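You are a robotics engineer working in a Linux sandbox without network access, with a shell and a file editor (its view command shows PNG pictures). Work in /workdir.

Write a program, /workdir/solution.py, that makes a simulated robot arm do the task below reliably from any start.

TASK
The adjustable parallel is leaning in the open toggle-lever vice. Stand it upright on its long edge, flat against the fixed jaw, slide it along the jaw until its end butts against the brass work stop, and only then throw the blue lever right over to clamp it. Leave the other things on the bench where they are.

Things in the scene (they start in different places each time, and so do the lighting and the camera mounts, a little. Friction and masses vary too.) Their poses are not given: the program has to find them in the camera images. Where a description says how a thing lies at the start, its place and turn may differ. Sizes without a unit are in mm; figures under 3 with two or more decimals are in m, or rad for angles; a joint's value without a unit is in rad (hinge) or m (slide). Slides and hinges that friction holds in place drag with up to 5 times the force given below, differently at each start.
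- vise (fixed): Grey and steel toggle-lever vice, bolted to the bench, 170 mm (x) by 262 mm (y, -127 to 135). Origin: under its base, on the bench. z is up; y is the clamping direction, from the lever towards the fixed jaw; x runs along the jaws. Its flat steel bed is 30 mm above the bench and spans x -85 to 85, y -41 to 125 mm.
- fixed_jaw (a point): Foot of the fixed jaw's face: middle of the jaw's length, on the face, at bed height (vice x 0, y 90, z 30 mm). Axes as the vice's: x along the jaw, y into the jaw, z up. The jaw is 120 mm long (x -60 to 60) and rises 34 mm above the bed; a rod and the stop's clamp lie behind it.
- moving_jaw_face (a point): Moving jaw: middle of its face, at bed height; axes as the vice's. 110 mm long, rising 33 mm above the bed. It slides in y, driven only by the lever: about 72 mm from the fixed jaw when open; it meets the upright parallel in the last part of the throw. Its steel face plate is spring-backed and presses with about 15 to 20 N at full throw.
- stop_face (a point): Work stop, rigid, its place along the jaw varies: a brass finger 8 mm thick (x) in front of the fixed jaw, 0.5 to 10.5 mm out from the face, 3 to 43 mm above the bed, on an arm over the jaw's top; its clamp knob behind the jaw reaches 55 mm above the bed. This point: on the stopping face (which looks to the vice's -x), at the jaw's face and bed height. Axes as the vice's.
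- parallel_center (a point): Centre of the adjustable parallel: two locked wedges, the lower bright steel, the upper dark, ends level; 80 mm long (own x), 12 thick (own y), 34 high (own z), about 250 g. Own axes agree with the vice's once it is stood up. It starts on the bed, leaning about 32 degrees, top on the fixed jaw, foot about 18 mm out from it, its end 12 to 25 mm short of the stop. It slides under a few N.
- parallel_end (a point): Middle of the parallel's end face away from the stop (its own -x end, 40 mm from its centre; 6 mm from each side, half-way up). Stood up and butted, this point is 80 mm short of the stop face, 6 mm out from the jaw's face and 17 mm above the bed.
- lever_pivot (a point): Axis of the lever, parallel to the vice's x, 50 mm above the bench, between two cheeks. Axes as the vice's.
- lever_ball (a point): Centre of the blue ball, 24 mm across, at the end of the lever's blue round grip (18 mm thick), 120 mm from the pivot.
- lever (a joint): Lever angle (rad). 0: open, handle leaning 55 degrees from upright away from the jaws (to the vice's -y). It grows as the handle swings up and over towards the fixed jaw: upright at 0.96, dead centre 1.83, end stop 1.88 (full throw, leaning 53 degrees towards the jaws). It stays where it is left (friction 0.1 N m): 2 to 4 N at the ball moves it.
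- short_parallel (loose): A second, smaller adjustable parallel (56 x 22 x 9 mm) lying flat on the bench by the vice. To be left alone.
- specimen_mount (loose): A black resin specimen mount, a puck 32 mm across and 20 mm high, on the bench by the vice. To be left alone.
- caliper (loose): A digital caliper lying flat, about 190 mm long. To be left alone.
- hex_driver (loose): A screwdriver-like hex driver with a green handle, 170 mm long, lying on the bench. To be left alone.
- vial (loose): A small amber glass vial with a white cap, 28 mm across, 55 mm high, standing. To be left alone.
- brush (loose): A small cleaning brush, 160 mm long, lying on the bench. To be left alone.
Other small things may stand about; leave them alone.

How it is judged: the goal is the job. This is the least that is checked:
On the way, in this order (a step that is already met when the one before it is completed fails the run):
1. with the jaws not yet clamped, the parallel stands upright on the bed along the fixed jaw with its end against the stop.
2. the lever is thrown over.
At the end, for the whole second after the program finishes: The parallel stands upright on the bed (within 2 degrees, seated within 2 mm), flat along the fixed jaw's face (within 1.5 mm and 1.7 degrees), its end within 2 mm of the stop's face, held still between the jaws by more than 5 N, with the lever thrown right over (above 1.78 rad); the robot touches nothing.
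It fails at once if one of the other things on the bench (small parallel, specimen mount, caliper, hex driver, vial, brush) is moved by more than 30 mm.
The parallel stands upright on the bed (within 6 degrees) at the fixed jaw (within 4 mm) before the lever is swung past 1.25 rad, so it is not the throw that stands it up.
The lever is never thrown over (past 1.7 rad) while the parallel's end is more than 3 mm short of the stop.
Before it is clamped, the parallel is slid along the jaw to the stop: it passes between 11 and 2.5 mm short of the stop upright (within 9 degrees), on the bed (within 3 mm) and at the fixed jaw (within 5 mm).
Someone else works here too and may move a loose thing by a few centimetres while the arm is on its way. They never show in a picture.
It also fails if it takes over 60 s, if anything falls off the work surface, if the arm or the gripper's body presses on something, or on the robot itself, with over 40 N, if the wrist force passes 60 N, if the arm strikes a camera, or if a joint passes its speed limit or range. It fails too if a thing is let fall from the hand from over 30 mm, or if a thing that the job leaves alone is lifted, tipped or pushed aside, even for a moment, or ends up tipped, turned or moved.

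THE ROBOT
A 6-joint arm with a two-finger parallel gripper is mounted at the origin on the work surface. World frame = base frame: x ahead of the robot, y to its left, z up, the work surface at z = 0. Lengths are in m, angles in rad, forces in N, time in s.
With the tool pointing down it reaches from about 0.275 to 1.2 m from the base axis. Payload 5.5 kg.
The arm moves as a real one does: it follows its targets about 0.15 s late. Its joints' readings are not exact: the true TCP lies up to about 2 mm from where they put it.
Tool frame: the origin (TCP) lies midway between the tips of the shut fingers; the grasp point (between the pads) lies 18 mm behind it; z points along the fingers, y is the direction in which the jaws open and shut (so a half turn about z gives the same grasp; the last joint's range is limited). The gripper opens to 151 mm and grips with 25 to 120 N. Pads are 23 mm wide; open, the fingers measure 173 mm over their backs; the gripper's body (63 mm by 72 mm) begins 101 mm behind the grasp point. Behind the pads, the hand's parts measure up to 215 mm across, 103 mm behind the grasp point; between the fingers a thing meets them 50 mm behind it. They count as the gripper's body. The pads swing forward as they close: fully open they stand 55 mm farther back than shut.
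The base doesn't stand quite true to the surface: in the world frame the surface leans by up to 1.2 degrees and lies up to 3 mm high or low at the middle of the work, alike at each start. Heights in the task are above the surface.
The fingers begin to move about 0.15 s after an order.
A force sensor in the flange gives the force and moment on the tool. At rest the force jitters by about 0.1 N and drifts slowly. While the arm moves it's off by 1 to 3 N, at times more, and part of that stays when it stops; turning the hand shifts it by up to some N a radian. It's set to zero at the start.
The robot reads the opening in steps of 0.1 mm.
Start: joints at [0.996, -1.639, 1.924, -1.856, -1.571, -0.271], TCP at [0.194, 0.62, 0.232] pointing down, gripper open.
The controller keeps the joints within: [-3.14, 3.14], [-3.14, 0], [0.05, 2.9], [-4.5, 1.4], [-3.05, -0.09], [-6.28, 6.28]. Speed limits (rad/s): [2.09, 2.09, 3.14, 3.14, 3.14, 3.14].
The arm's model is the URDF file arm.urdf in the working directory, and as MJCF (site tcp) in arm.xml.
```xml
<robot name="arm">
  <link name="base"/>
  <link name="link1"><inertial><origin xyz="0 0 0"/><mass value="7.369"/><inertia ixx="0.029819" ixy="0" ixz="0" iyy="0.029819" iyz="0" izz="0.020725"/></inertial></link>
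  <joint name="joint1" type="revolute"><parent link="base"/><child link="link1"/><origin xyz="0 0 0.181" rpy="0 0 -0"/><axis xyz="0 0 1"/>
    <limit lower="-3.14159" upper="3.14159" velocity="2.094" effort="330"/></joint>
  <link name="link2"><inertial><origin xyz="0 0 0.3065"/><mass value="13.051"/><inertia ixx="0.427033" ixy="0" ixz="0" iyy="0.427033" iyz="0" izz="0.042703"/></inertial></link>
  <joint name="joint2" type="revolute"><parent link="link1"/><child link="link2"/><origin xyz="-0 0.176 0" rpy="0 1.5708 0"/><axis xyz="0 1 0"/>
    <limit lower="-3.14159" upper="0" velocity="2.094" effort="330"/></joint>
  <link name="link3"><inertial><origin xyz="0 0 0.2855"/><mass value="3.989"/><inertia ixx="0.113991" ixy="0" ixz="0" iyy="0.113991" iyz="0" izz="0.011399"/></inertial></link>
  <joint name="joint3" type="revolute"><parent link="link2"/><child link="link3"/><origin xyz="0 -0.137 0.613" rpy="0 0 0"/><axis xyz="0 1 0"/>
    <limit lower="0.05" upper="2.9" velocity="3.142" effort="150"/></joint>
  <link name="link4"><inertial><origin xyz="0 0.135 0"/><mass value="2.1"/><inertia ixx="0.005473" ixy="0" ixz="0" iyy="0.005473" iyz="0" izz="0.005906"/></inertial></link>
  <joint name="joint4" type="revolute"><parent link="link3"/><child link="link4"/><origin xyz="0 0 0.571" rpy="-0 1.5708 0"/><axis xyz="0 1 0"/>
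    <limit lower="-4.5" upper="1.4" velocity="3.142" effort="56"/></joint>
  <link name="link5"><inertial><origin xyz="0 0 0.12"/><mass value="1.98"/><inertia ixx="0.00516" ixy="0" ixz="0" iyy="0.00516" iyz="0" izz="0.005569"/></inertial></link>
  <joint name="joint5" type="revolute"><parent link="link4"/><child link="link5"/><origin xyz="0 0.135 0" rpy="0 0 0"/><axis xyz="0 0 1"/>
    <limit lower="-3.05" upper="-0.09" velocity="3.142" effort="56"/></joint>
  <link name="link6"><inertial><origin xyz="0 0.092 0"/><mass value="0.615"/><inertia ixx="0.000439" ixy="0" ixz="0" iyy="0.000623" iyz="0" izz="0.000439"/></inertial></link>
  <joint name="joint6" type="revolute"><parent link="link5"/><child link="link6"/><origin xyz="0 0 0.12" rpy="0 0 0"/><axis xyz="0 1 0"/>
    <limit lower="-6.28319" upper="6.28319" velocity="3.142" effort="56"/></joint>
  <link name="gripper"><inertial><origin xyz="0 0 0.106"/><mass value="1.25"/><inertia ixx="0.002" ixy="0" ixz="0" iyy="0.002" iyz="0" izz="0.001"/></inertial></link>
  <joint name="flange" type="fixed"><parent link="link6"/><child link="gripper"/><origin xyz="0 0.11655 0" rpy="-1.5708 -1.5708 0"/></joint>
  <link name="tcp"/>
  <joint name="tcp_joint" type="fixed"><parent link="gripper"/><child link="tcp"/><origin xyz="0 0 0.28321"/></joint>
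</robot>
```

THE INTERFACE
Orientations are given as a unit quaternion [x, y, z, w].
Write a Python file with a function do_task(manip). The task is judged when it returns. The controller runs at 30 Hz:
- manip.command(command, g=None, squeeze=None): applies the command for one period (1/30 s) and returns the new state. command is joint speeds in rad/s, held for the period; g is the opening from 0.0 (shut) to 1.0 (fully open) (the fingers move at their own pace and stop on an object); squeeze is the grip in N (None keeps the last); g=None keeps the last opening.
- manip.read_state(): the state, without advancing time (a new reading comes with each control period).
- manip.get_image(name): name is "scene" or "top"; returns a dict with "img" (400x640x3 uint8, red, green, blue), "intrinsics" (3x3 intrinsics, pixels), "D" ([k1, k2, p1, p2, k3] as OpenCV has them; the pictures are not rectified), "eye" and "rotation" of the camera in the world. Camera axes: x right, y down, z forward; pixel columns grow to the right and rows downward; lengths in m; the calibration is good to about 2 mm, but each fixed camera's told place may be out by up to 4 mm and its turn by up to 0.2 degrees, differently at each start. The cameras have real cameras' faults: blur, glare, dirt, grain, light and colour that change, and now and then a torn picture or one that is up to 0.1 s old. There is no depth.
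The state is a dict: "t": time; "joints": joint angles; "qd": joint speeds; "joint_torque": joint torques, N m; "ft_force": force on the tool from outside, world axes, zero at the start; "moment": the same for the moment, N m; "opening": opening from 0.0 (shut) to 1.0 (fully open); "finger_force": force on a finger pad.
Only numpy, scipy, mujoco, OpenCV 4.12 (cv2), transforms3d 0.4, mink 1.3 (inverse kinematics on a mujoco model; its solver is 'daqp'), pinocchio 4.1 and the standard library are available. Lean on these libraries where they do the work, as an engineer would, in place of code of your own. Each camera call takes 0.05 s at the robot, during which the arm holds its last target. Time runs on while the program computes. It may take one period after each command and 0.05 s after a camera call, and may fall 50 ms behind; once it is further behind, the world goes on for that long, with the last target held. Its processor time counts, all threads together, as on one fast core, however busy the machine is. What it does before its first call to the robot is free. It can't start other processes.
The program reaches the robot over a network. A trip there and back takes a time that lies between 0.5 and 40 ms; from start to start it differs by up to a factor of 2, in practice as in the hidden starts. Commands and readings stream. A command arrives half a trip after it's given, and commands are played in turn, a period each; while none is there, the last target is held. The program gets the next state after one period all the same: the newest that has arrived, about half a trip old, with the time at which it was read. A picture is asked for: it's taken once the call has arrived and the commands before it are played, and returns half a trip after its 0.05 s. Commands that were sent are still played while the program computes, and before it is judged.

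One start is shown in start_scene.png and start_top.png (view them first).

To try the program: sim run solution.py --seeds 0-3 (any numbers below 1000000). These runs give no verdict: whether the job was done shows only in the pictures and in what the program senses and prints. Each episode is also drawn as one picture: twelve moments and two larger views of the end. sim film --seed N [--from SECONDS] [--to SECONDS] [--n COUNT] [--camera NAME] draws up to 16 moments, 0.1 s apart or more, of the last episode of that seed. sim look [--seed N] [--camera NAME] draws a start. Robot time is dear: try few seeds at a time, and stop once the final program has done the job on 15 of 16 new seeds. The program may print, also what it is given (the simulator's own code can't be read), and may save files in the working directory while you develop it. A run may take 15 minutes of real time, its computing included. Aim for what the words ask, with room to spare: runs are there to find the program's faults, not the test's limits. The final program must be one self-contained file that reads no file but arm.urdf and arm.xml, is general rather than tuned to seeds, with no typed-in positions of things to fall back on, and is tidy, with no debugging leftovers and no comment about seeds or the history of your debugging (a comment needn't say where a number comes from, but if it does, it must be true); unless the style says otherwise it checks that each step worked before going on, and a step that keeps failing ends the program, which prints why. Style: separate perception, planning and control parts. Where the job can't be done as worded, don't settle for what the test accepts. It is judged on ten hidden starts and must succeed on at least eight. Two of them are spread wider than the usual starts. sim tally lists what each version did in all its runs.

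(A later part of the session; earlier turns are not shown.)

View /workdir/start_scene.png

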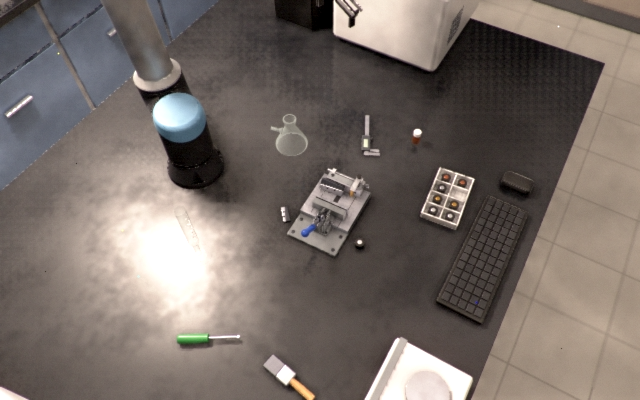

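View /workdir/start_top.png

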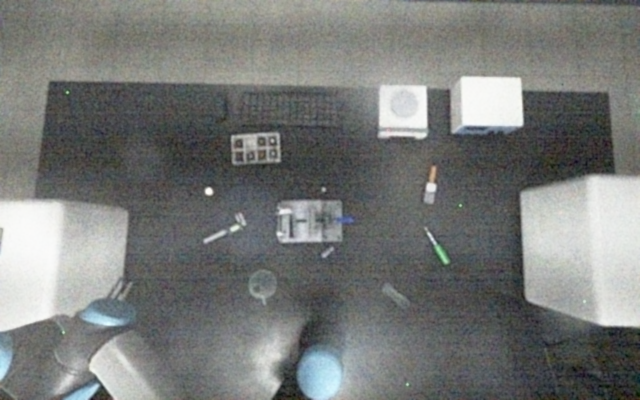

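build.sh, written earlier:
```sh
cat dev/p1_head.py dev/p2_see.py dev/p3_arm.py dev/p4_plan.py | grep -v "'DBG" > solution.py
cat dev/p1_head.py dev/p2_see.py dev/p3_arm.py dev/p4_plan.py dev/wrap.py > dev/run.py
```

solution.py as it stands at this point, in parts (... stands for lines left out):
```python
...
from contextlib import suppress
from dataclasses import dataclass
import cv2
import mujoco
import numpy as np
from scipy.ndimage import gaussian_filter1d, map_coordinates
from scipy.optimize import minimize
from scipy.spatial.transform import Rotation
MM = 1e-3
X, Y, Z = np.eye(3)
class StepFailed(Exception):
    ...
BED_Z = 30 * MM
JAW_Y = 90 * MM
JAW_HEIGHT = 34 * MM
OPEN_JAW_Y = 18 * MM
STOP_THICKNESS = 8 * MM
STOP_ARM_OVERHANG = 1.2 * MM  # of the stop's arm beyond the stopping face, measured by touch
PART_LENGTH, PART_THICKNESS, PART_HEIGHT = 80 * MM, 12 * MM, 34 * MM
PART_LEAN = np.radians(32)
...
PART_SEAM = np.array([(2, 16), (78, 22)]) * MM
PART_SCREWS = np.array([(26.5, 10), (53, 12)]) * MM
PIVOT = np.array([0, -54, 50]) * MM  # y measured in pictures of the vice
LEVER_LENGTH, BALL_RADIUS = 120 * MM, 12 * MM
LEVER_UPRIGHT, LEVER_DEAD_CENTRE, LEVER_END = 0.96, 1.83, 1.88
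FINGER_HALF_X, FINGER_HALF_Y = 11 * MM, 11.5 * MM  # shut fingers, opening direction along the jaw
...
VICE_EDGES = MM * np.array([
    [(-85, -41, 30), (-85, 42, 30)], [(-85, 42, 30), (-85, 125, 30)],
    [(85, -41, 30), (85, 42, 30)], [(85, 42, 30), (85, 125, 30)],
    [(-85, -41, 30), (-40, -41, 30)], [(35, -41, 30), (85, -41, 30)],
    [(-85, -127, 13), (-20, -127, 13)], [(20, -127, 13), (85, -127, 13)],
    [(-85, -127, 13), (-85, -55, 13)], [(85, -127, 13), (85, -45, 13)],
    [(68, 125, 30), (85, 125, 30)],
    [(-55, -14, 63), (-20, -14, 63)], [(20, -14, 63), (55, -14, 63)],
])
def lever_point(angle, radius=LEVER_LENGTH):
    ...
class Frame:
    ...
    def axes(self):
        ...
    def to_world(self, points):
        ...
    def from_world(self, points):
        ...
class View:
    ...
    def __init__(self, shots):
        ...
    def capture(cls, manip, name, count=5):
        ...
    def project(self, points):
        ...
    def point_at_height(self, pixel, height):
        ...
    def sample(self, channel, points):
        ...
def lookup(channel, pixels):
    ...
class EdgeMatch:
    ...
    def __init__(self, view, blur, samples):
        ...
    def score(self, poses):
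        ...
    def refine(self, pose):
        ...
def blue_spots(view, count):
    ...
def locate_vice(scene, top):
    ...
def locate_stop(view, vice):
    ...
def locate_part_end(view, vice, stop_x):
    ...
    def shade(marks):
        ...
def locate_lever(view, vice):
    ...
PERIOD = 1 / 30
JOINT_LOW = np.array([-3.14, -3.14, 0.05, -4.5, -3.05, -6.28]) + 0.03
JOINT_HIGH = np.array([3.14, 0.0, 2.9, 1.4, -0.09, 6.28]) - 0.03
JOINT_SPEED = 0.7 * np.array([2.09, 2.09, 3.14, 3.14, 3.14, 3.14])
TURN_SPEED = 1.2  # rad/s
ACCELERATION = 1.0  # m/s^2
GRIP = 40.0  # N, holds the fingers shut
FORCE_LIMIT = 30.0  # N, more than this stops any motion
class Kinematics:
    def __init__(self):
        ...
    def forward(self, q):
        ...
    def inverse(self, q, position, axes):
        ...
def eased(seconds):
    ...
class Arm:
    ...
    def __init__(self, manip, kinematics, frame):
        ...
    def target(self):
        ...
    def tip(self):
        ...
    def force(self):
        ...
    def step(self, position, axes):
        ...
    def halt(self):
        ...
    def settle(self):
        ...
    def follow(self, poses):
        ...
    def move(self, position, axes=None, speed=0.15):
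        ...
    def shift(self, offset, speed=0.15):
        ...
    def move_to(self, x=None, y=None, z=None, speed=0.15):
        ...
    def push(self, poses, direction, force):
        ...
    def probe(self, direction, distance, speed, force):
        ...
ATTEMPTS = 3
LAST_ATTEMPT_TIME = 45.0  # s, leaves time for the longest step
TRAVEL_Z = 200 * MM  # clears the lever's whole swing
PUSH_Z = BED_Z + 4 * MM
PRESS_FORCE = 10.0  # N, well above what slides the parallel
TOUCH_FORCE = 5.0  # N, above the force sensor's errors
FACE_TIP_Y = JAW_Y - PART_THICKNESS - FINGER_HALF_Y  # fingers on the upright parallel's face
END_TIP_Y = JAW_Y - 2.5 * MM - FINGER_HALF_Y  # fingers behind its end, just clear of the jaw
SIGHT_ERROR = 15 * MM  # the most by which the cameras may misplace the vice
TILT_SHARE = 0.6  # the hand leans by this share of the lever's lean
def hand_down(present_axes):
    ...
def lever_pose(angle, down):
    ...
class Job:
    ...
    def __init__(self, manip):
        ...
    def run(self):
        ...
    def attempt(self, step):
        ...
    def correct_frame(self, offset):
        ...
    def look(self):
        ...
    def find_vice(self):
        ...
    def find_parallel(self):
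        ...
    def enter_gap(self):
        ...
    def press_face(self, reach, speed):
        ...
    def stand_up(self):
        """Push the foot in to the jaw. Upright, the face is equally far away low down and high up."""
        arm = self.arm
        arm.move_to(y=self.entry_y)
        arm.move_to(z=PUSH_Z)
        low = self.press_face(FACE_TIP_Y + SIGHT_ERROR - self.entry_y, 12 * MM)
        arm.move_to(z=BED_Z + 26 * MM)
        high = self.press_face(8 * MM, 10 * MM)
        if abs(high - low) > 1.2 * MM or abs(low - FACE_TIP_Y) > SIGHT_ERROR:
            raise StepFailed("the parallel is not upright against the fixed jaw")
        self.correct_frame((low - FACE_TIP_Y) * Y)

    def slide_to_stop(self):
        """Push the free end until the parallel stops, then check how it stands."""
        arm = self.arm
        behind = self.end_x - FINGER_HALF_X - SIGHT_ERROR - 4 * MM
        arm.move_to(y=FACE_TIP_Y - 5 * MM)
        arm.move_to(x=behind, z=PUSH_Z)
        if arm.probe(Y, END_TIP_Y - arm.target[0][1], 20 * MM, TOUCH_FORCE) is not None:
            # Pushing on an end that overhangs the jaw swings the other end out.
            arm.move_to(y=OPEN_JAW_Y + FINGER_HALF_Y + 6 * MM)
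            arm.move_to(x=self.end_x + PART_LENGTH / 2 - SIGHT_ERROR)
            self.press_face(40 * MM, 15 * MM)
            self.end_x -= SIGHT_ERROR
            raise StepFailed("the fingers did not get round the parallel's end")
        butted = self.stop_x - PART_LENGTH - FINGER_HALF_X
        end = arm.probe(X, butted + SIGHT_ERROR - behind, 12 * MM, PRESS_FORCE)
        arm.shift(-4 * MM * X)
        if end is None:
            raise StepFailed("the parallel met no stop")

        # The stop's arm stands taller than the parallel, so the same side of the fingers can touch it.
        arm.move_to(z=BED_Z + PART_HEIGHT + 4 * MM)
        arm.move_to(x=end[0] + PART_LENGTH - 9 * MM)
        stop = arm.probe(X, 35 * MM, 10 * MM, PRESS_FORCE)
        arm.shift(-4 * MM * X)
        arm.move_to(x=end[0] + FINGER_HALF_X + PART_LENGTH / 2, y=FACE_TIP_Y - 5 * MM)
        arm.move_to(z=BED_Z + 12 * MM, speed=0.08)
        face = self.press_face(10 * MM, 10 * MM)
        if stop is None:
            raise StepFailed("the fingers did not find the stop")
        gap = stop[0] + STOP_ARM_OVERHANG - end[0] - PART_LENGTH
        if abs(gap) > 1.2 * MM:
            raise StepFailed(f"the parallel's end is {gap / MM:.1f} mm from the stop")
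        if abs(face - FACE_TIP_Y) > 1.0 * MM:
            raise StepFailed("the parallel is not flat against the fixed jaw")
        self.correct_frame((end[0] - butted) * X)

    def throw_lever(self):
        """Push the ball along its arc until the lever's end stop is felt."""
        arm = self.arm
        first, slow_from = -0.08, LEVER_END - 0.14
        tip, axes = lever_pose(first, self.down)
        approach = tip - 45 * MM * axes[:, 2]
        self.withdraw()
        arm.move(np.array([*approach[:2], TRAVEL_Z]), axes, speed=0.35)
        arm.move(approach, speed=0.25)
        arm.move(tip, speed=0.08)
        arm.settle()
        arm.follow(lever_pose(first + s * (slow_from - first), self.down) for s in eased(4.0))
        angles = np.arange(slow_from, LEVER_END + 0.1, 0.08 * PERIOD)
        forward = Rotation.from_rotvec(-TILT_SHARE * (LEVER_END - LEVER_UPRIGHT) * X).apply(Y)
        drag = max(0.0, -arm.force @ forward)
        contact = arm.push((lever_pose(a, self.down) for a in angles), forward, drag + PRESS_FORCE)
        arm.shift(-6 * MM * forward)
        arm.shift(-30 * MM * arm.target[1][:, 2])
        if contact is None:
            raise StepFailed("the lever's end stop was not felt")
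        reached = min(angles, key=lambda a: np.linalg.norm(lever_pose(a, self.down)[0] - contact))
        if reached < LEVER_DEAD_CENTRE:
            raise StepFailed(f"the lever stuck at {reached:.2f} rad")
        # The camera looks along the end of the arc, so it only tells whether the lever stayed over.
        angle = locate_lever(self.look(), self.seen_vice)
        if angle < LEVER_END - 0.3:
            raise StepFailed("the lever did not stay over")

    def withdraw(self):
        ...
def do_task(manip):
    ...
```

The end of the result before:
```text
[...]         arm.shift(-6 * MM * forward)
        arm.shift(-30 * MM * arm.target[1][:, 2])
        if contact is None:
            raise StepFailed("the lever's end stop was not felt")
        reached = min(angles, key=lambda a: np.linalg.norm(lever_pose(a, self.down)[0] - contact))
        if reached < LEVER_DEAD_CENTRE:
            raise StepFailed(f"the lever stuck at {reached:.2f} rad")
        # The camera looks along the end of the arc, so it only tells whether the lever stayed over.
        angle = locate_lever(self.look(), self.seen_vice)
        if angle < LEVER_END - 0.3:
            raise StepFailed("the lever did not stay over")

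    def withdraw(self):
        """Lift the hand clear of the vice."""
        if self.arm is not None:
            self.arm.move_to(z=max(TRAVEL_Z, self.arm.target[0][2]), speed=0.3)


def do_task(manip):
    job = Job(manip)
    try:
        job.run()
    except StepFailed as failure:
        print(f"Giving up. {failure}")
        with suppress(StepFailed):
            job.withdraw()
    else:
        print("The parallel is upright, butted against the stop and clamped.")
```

```bash
cd /workdir; python - <<'E'
s=open('dev/p4_plan.py').read()
s=''.join(l for l in s.splitlines(True) if 'DBG' not in l)
a=s.index("    def slide_to_stop"); b=s.index("    def throw_lever")
s=s[:a]+'''    def slide_to_stop(self):
        """Push the free end until the parallel stops, then check how it stands."""
        arm = self.arm
        self.get_behind_end()
        butted = self.stop_x - PART_LENGTH - FINGER_HALF_X
        end = arm.probe(X, butted + SIGHT_ERROR - arm.target[0][0], 12 * MM, PRESS_FORCE)
        arm.shift(-4 * MM * X)
        if end is None:
            raise StepFailed("the parallel met no stop")
        gap = self.feel_gap(end[0])
        arm.move_to(x=end[0] + FINGER_HALF_X + PART_LENGTH / 2, y=FACE_TIP_Y - 5 * MM)
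        arm.move_to(z=BED_Z + 12 * MM, speed=0.08)
        proud = FACE_TIP_Y - self.press_face(10 * MM, 10 * MM)
        finding = f"{gap / MM:.1f} mm from the stop and {proud / MM:.1f} mm from the fixed jaw"
        if abs(gap) > 1.2 * MM or abs(proud) > 1.0 * MM:
            raise StepFailed(f"the parallel is still {finding}")
        print(f"Slid home: {finding}.")
        self.correct_frame((end[0] - butted) * X)

    def get_behind_end(self):
        """Take the fingers along the parallel's face and round its free end."""
        arm = self.arm
        arm.move_to(y=FACE_TIP_Y - 5 * MM)
        arm.move_to(x=self.end_x - FINGER_HALF_X - SIGHT_ERROR - 4 * MM, z=PUSH_Z)
        if arm.probe(Y, END_TIP_Y - arm.target[0][1], 20 * MM, TOUCH_FORCE) is None:
            return
        # Pushing on an end that overhangs the jaw swings the other end out: press it back.
        self.end_x -= SIGHT_ERROR
        arm.move_to(y=OPEN_JAW_Y + FINGER_HALF_Y + 6 * MM)
        arm.move_to(x=self.end_x + PART_LENGTH / 2)
        self.press_face(40 * MM, 15 * MM)
        raise StepFailed("the fingers did not get round the parallel's end")

    def feel_gap(self, tip_x):
        """The gap between parallel and stop, given the fingers' x against the free end.

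        The stop's arm stands taller than the parallel, so the same side of the fingers can touch it.
        """
        arm = self.arm
        arm.move_to(z=BED_Z + PART_HEIGHT + 4 * MM)
        arm.move_to(x=tip_x + PART_LENGTH - 9 * MM)
        stop = arm.probe(X, 35 * MM, 10 * MM, PRESS_FORCE)
        arm.shift(-4 * MM * X)
        if stop is None:
            arm.move_to(x=tip_x + PART_LENGTH / 2, y=FACE_TIP_Y - 5 * MM)
            raise StepFailed("the fingers did not find the stop")
        return stop[0] + STOP_ARM_OVERHANG - tip_x - PART_LENGTH

'''+s[b:]
s=s.replace("""        self.correct_frame((low - FACE_TIP_Y) * Y)""","""        print(f"Stood up: the face leans by {(high - low) / MM:.1f} mm.")
        self.correct_frame((low - FACE_TIP_Y) * Y)""")
s=s.replace("""        angle = locate_lever(self.look(), self.seen_vice)
        if angle < LEVER_END - 0.3:
            raise StepFailed("the lever did not stay over")
""","""        if locate_lever(self.look(), self.seen_vice) < LEVER_END - 0.3:
            raise StepFailed("the lever did not stay over")
        print(f"Thrown: the lever's end stop was felt at {reached:.2f} rad.")
""")
open('dev/p4_plan.py','w').write(s)
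E
sh dev/build.sh; sim run solution.py --seeds 1000-1003; sim run solution.py --seeds 1004-1007
```

```text
seed 1000: ran (39.42 s)
  peaks (forces smoothed over 0.04 s; joint_speed as a share of its limit): {'wrist_N': 18.82, 'joint_speed': 0.51}
  printed:
    Stood up: the face leans by 0.0 mm.
    Slid home: 0.0 mm from the stop and 0.0 mm from the fixed jaw.
    Thrown: the lever's end stop was felt at 1.88 rad.
    The parallel is upright, butted against the stop and clamped.
seed 1001: ran (40.38 s)
  peaks (forces smoothed over 0.04 s; joint_speed as a share of its limit): {'wrist_N': 19.84, 'joint_speed': 0.46}
  printed:
    Stood up: the face leans by 0.1 mm.
    Slid home: 0.0 mm from the stop and 0.0 mm from the fixed jaw.
    Thrown: the lever's end stop was felt at 1.89 rad.
    The parallel is upright, butted against the stop and clamped.
seed 1002: ran (39.41 s)
  peaks (forces smoothed over 0.04 s; joint_speed as a share of its limit): {'wrist_N': 21.12, 'joint_speed': 0.43}
  printed:
    Stood up: the face leans by 0.0 mm.
    Slid home: -0.1 mm from the stop and 0.1 mm from the fixed jaw.
    Thrown: the lever's end stop was felt at 1.88 rad.
    The parallel is upright, butted against the stop and clamped.
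seed 1003: ran (39.04 s)
  peaks (forces smoothed over 0.04 s; joint_speed as a share of its limit): {'wrist_N': 20.72, 'joint_speed': 0.48}
  printed:
    Stood up: the face leans by 0.1 mm.
    Slid home: 0.0 mm from the stop and 0.1 mm from the fixed jaw.
    Thrown: the lever's end stop was felt at 1.88 rad.
    The parallel is upright, butted against the stop and clamped.
seed 1000 drawn, picture: /workdir/pics/film_55_1000.png
seed 1001 drawn, picture: /workdir/pics/film_55_1001.png
seed 1002 drawn, picture: /workdir/pics/film_55_1002.png
seed 1003 drawn, picture: /workdir/pics/film_55_1003.png
4 run
seed 1004: ran (40.22 s)
  peaks (forces smoothed over 0.04 s; joint_speed as a share of its limit): {'wrist_N': 21.47, 'joint_speed': 0.45}
  printed:
    Stood up: the face leans by 0.1 mm.
    Slid home: 0.0 mm from the stop and 0.1 mm from the fixed jaw.
    Thrown: the lever's end stop was felt at 1.88 rad.
    The parallel is upright, butted against the stop and clamped.
seed 1005: ran (40.32 s)
  peaks (forces smoothed over 0.04 s; joint_speed as a share of its limit): {'wrist_N': 19.32, 'joint_speed': 0.39}
  printed:
    Stood up: the face leans by 0.1 mm.
    Slid home: 0.0 mm from the stop and 0.0 mm from the fixed jaw.
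    Thrown: the lever's end stop was felt at 1.88 rad.
    The parallel is upright, butted against the stop and clamped.
seed 1006: ran (40.31 s)
  peaks (forces smoothed over 0.04 s; joint_speed as a share of its limit): {'wrist_N': 24.19, 'joint_speed': 0.46}
  printed:
    Stood up: the face leans by 0.1 mm.
    Slid home: -0.2 mm from the stop and 0.0 mm from the fixed jaw.
    Thrown: the lever's end stop was felt at 1.89 rad.
    The parallel is upright, butted against the stop and clamped.
seed 1007: ran (40.12 s)
  peaks (forces smoothed over 0.04 s; joint_speed as a share of its limit): {'wrist_N': 20.69, 'joint_speed': 0.48}
  printed:
    Stood up: the face leans by 0.1 mm.
    Slid home: -0.1 mm from the stop and 0.2 mm from the fixed jaw.
    Thrown: the lever's end stop was felt at 1.88 rad.
    The parallel is upright, butted against the stop and clamped.
seed 1004 drawn, picture: /workdir/pics/film_59_1004.png
seed 1005 drawn, picture: /workdir/pics/film_59_1005.png
seed 1006 drawn, picture: /workdir/pics/film_59_1006.png
seed 1007 drawn, picture: /workdir/pics/film_59_1007.png
4 run
```

```bash
cd /workdir; sim run solution.py --seeds 1008-1011 | grep -v drawn; sim run solution.py --seeds 1012-1015 | grep -v drawn; sim tally solution.py; python - <<'E'
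import cv2,glob,numpy as np
fs=[glob.glob(f'pics/film_*_{s}.png')[0] for s in range(1000,1016)]
T=[];D=[]
for f in fs:
    a=cv2.imread(f); T.append(cv2.resize(a[790:1010,800:1040],None,fx=2,fy=2,interpolation=cv2.INTER_CUBIC))
    s,e=a[:225,:300],a[450:675,900:1200]; D.append(cv2.resize(np.clip(cv2.absdiff(s,e).astype(int)*4,0,255).astype(np.uint8),None,fx=1.6,fy=1.6))
g=lambda T:cv2.vconcat([cv2.hconcat(T[i:i+4]) for i in range(0,16,4)])
cv2.imwrite('/tmp/z.png',g(T)); cv2.imwrite('/tmp/z2.png',g(D))
E
```

View /tmp/z.png

View /tmp/z2.png

```text
seed 1008: ran (52.17 s)
  peaks (forces smoothed over 0.04 s; joint_speed as a share of its limit): {'wrist_N': 19.67, 'joint_speed': 0.42}
  printed:
    Stood up: the face leans by 0.0 mm.
    Slid home: -0.1 mm from the stop and 0.1 mm from the fixed jaw.
    throw lever: the lever did not stay over
    throw lever: the lever did not stay over
    Giving up. throw lever: the lever did not stay over
seed 1009: ran (40.35 s)
  peaks (forces smoothed over 0.04 s; joint_speed as a share of its limit): {'wrist_N': 19.01, 'joint_speed': 0.45}
  printed:
    Stood up: the face leans by -0.0 mm.
    Slid home: 0.0 mm from the stop and 0.2 mm from the fixed jaw.
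    Thrown: the lever's end stop was felt at 1.88 rad.
    The parallel is upright, butted against the stop and clamped.
seed 1010: ran (39.45 s)
  peaks (forces smoothed over 0.04 s; joint_speed as a share of its limit): {'wrist_N': 21.0, 'joint_speed': 0.45}
  printed:
    Stood up: the face leans by -0.0 mm.
    Slid home: -0.1 mm from the stop and 0.0 mm from the fixed jaw.
    Thrown: the lever's end stop was felt at 1.88 rad.
    The parallel is upright, butted against the stop and clamped.
seed 1011: ran (38.88 s)
  peaks (forces smoothed over 0.04 s; joint_speed as a share of its limit): {'wrist_N': 20.85, 'joint_speed': 0.51}
  printed:
    Stood up: the face leans by 0.0 mm.
    Slid home: -0.2 mm from the stop and 0.1 mm from the fixed jaw.
    Thrown: the lever's end stop was felt at 1.88 rad.
    The parallel is upright, butted against the stop and clamped.
4 run
seed 1012: ran (39.61 s)
  peaks (forces smoothed over 0.04 s; joint_speed as a share of its limit): {'wrist_N': 20.43, 'joint_speed': 0.44}
  printed:
    Stood up: the face leans by 0.1 mm.
    Slid home: 0.0 mm from the stop and 0.1 mm from the fixed jaw.
    Thrown: the lever's end stop was felt at 1.88 rad.
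    The parallel is upright, butted against the stop and clamped.
seed 1013: ran (39.88 s)
  peaks (forces smoothed over 0.04 s; joint_speed as a share of its limit): {'wrist_N': 18.01, 'joint_speed': 0.43}
  printed:
    Stood up: the face leans by 0.1 mm.
    Slid home: 0.0 mm from the stop and 0.1 mm from the fixed jaw.
    Thrown: the lever's end stop was felt at 1.88 rad.
    The parallel is upright, butted against the stop and clamped.
seed 1014: ran (39.54 s)
  peaks (forces smoothed over 0.04 s; joint_speed as a share of its limit): {'wrist_N': 19.27, 'joint_speed': 0.41}
  printed:
    Stood up: the face leans by -0.0 mm.
    Slid home: -0.1 mm from the stop and 0.1 mm from the fixed jaw.
    Thrown: the lever's end stop was felt at 1.88 rad.
    The parallel is upright, butted against the stop and clamped.
seed 1015: ran (40.42 s)
  peaks (forces smoothed over 0.04 s; joint_speed as a share of its limit): {'wrist_N': 24.5, 'joint_speed': 0.45}
  printed:
    Stood up: the face leans by -0.0 mm.
    Slid home: -0.2 mm from the stop and 0.0 mm from the fixed jaw.
    Thrown: the lever's end stop was felt at 1.89 rad.
    The parallel is upright, butted against the stop and clamped.
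4 run
version 1, dev/capture.py: 16 runs, on seeds 0-15; peak wrist force 0 N, highest fall 0 mm, largest shift of a thing to be left alone 0 mm
version 2, dev/run.py: 1 runs, on seeds 3; peak wrist force 41 N, highest fall 0 mm, largest shift of a thing to be left alone 0 mm
version 3, dev/run.py: 1 runs, on seeds 3; peak wrist force 21 N, highest fall 0 mm, largest shift of a thing to be left alone 0 mm
version 4, dev/run.py: 4 runs, on seeds 20-23; peak wrist force 26 N, highest fall 0 mm, largest shift of a thing to be left alone 0 mm
version 5, dev/exp2.py: 1 runs, on seeds 3; peak wrist force 21 N, highest fall 0 mm, largest shift of a thing to be left alone 0 mm
version 6, dev/exp2.py: 1 runs, on seeds 1; peak wrist force 24 N, highest fall 0 mm, largest shift of a thing to be left alone 0 mm
version 7, dev/capture.py: 24 runs, on seeds 100-123; peak wrist force 0 N, highest fall 0 mm, largest shift of a thing to be left alone 0 mm
version 8, dev/inj1.py: 1 runs, on seeds 22; peak wrist force 17 N, highest fall 0 mm, largest shift of a thing to be left alone 0 mm
version 9, dev/inj2.py: 1 runs, on seeds 23; peak wrist force 20 N, highest fall 0 mm, largest shift of a thing to be left alone 0 mm
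version 10, dev/inj1.py: 1 runs, on seeds 22; peak wrist force 17 N, highest fall 0 mm, largest shift of a thing to be left alone 0 mm
version 11, solution.py as it stands: 16 runs, on seeds 1000-1015; peak wrist force 24 N, highest fall 0 mm, largest shift of a thing to be left alone 0 mm
```

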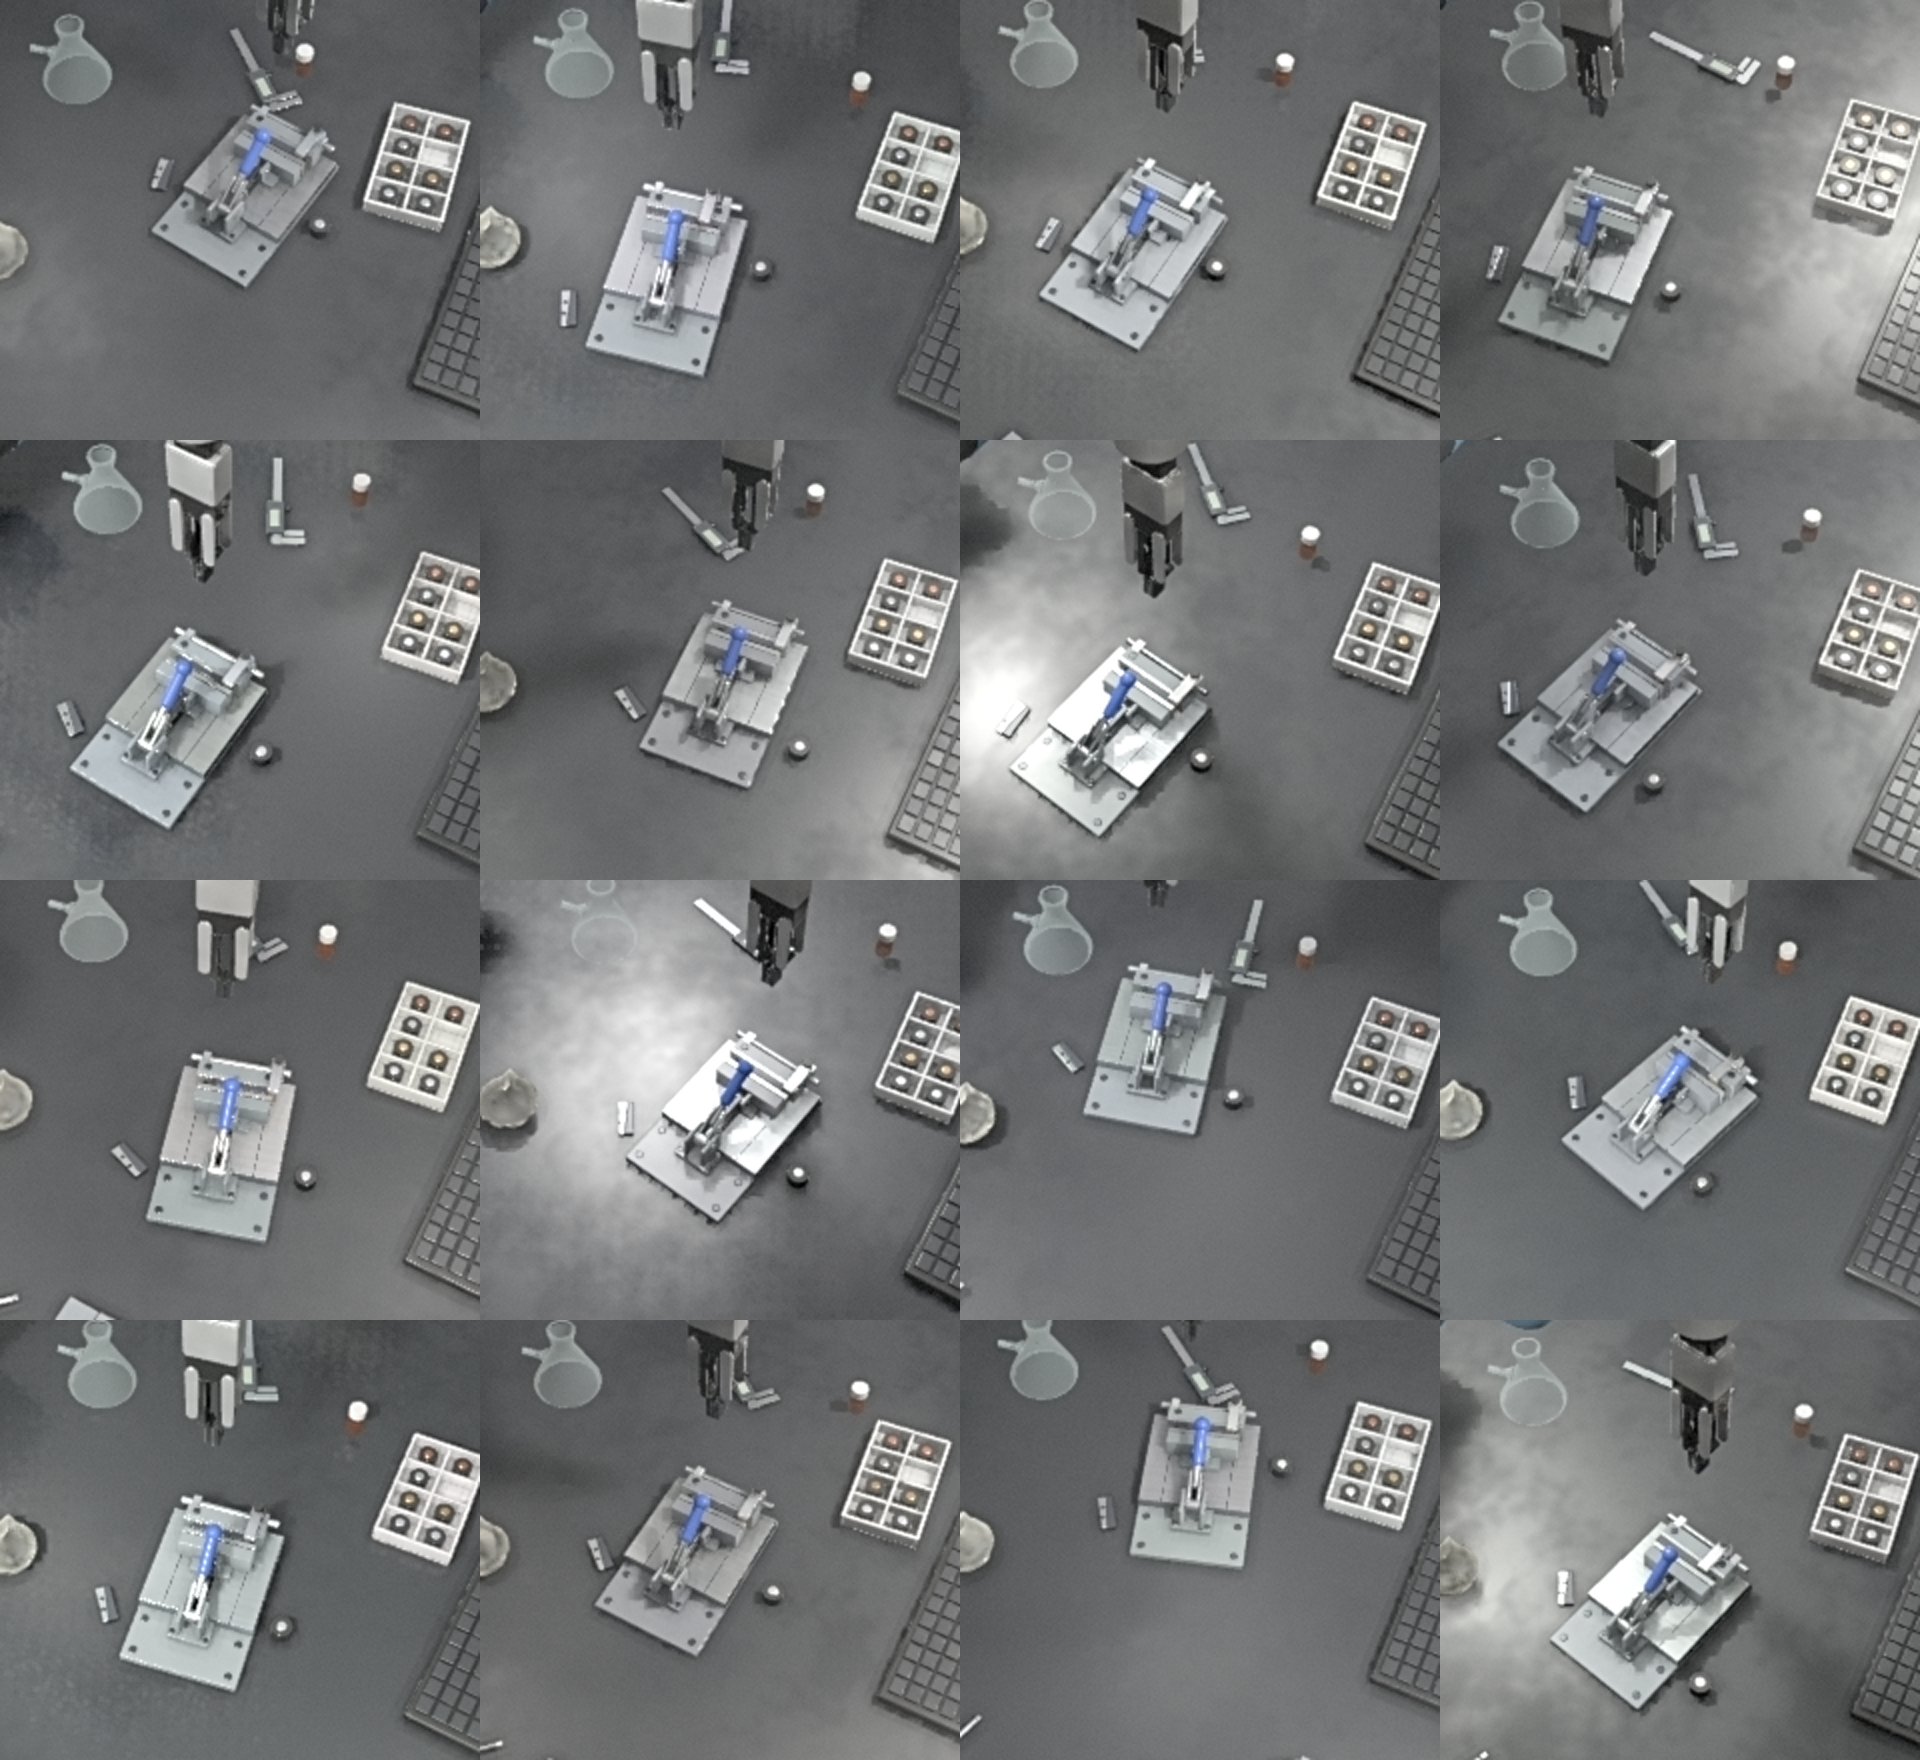

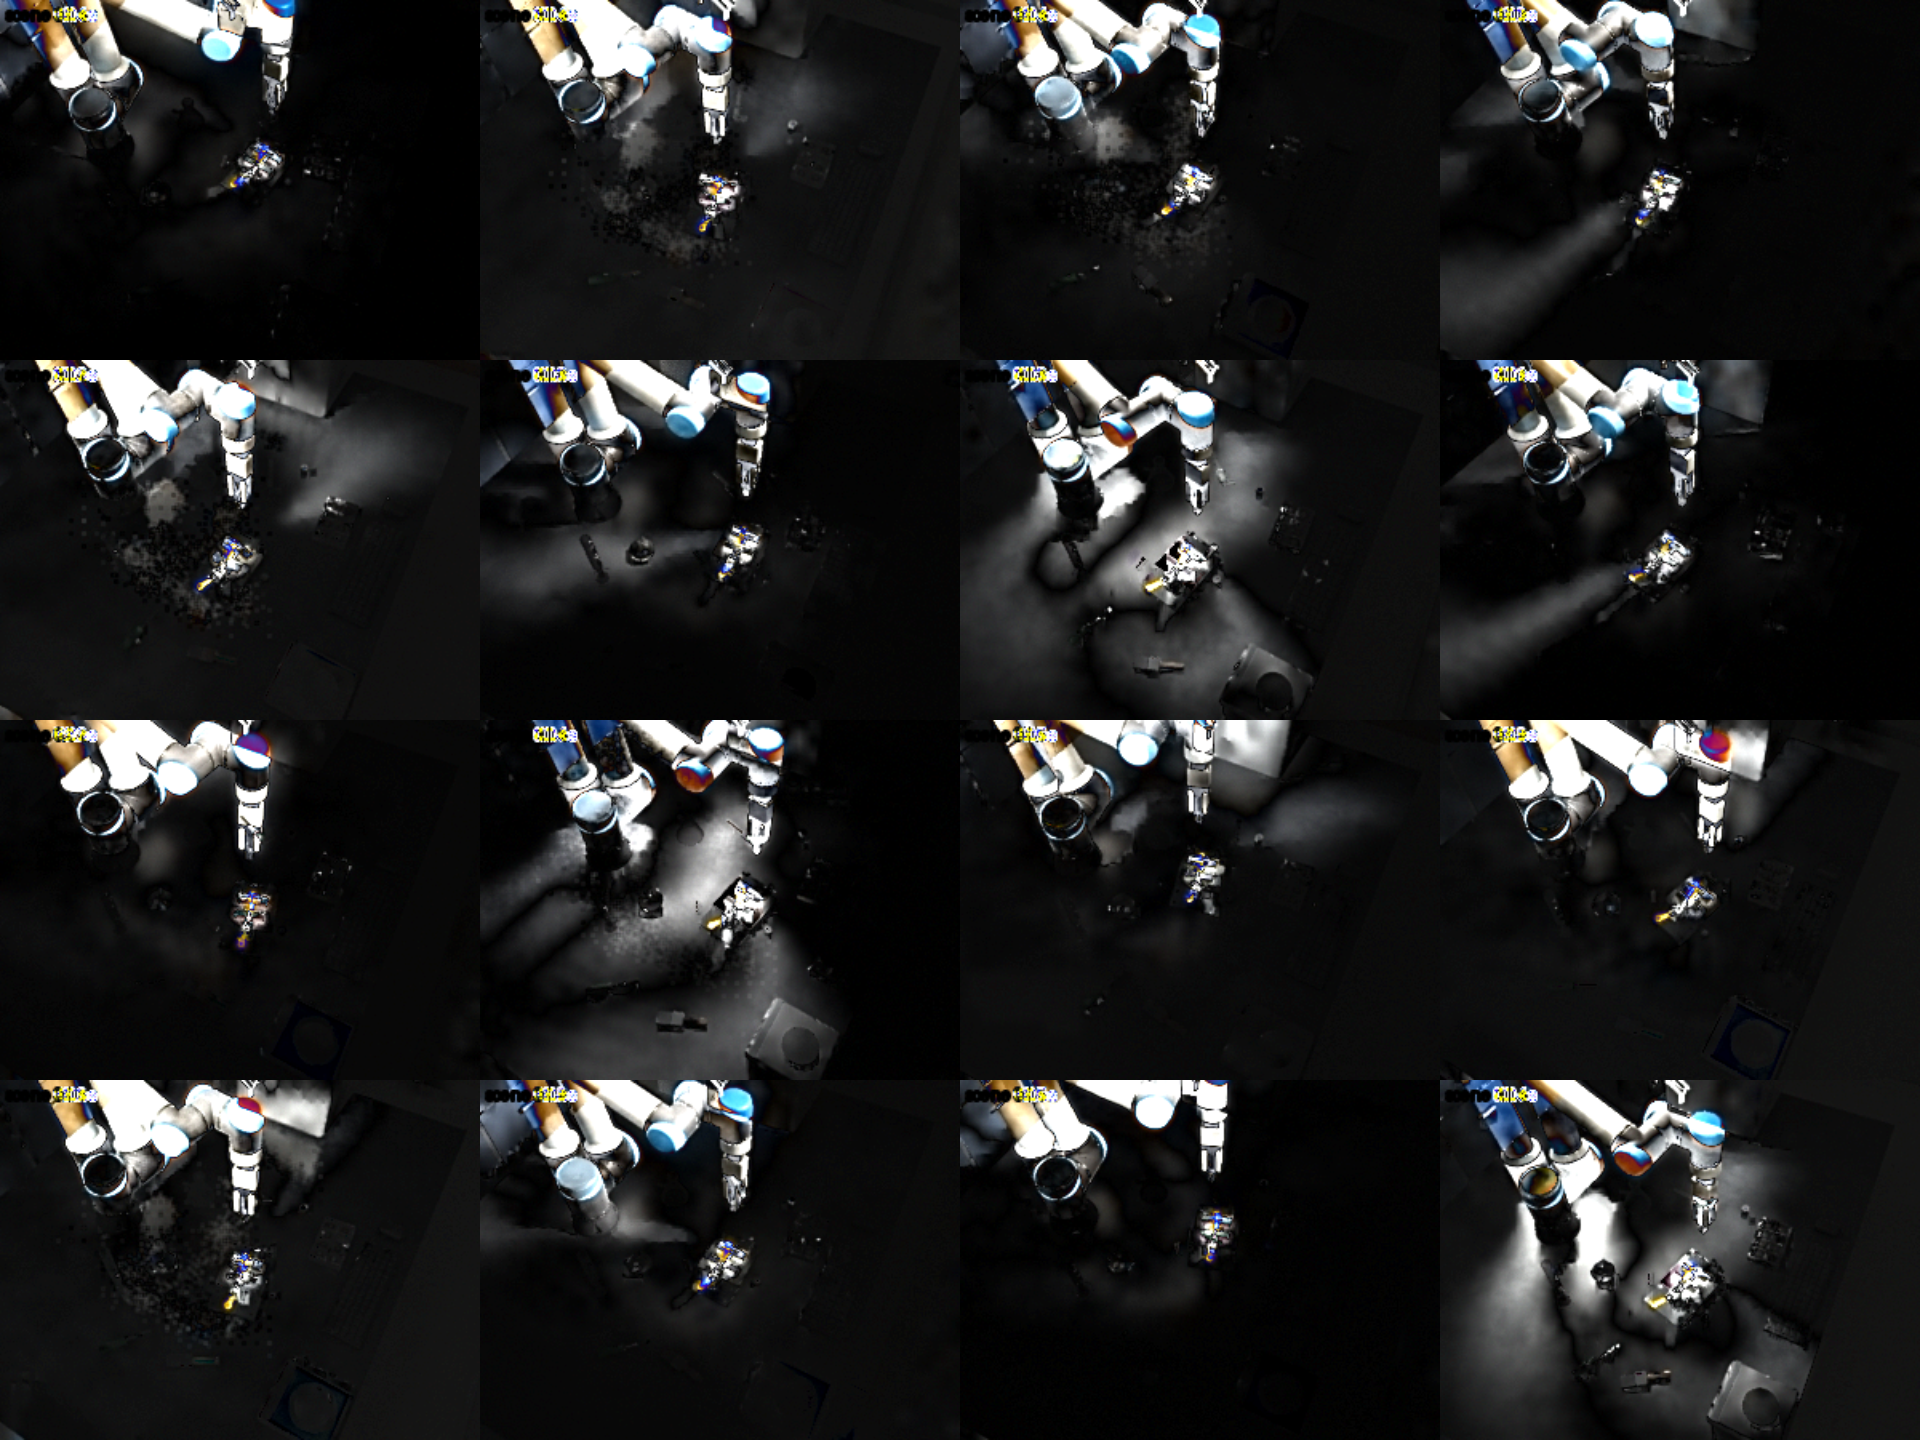

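```bash
cd /workdir; python - <<'E'
s=open('dev/p4_plan.py').read()
a="""        # The camera looks along the end of the arc, so it only tells whether the lever stayed over.
        if locate_lever(self.look(), self.seen_vice) < LEVER_END - 0.3:"""
assert a in s
s=s.replace(a,"""        # The camera looks along the end of the arc, so it only tells which way the lever leans.
        if locate_lever(self.look(), self.seen_vice) < LEVER_UPRIGHT + 0.25:""")
open('dev/p4_plan.py','w').write(s)
E
cp solution.py /tmp/old.py; sh dev/build.sh; diff /tmp/old.py solution.py; sim run solution.py --seeds 1008; grep -n -i 'dbg\|seed\|open(' solution.py; sed -n 1,85p solution.py; wc -l solution.py
```

```text
584,585c584,585
<         # The camera looks along the end of the arc, so it only tells whether the lever stayed over.
<         if locate_lever(self.look(), self.seen_vice) < LEVER_END - 0.3:
---
>         # The camera looks along the end of the arc, so it only tells which way the lever leans.
>         if locate_lever(self.look(), self.seen_vice) < LEVER_UPRIGHT + 0.25:
seed 1008: ran (40.08 s)
  peaks (forces smoothed over 0.04 s; joint_speed as a share of its limit): {'wrist_N': 19.67, 'joint_speed': 0.42}
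  printed:
    Stood up: the face leans by 0.0 mm.
    Slid home: -0.1 mm from the stop and 0.1 mm from the fixed jaw.
    Thrown: the lever's end stop was felt at 1.88 rad.
    The parallel is upright, butted against the stop and clamped.
seed 1008 drawn, picture: /workdir/pics/film_68_1008.png
1 run
"""Stand an adjustable parallel up in a toggle-lever vice, butt it against the stop and clamp it.

The cameras find the vice, the parallel and the stop to a few millimetres. The shut fingers then
do the whole job by pushing, and the wrist force sensor supplies the last millimetres.

Parts: geometry (known sizes), perception (pictures), control (arm), planning (steps and checks).
"""
from contextlib import suppress
from dataclasses import dataclass

import cv2
import mujoco
import numpy as np
from scipy.ndimage import gaussian_filter1d, map_coordinates
from scipy.optimize import minimize
from scipy.spatial.transform import Rotation

MM = 1e-3
X, Y, Z = np.eye(3)


class StepFailed(Exception):
    """A step could not be done, or could not be confirmed."""


# ======================================================================================
# Geometry, in the vice's own frame
# ======================================================================================

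BED_Z = 30 * MM
JAW_Y = 90 * MM
JAW_HEIGHT = 34 * MM
OPEN_JAW_Y = 18 * MM
STOP_THICKNESS = 8 * MM
STOP_ARM_OVERHANG = 1.2 * MM  # of the stop's arm beyond the stopping face, measured by touch
PART_LENGTH, PART_THICKNESS, PART_HEIGHT = 80 * MM, 12 * MM, 34 * MM
PART_LEAN = np.radians(32)
# Marks on the parallel's face, as (from its free end, from its foot), measured in pictures.
PART_SEAM = np.array([(2, 16), (78, 22)]) * MM
PART_SCREWS = np.array([(26.5, 10), (53, 12)]) * MM
PIVOT = np.array([0, -54, 50]) * MM  # y measured in pictures of the vice
LEVER_LENGTH, BALL_RADIUS = 120 * MM, 12 * MM
LEVER_UPRIGHT, LEVER_DEAD_CENTRE, LEVER_END = 0.96, 1.83, 1.88
FINGER_HALF_X, FINGER_HALF_Y = 11 * MM, 11.5 * MM  # shut fingers, opening direction along the jaw

# Straight edges that show whatever the parallel and the stop do. The height of the base plate
# and the back of the moving jaw are measured in pictures of the vice.
VICE_EDGES = MM * np.array([
    [(-85, -41, 30), (-85, 42, 30)], [(-85, 42, 30), (-85, 125, 30)],
    [(85, -41, 30), (85, 42, 30)], [(85, 42, 30), (85, 125, 30)],
    [(-85, -41, 30), (-40, -41, 30)], [(35, -41, 30), (85, -41, 30)],
    [(-85, -127, 13), (-20, -127, 13)], [(20, -127, 13), (85, -127, 13)],
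    [(-85, -127, 13), (-85, -55, 13)], [(85, -127, 13), (85, -45, 13)],
    [(68, 125, 30), (85, 125, 30)],
    [(-55, -14, 63), (-20, -14, 63)], [(20, -14, 63), (55, -14, 63)],
])


def lever_point(angle, radius=LEVER_LENGTH):
    """Point(s) on the lever's centre line."""
    lean = np.asarray(angle)[..., None] - LEVER_UPRIGHT
    return PIVOT + radius * (np.sin(lean) * Y + np.cos(lean) * Z)


@dataclass
class Frame:
    """A level frame in the world."""
    origin: np.ndarray
    yaw: float

    @property
    def axes(self):
        return Rotation.from_euler("z", self.yaw).as_matrix()

    def to_world(self, points):
        return points @ self.axes.T + self.origin

    def from_world(self, points):
        return (points - self.origin) @ self.axes


# ======================================================================================
# Perception
# ======================================================================================

604 solution.py
```

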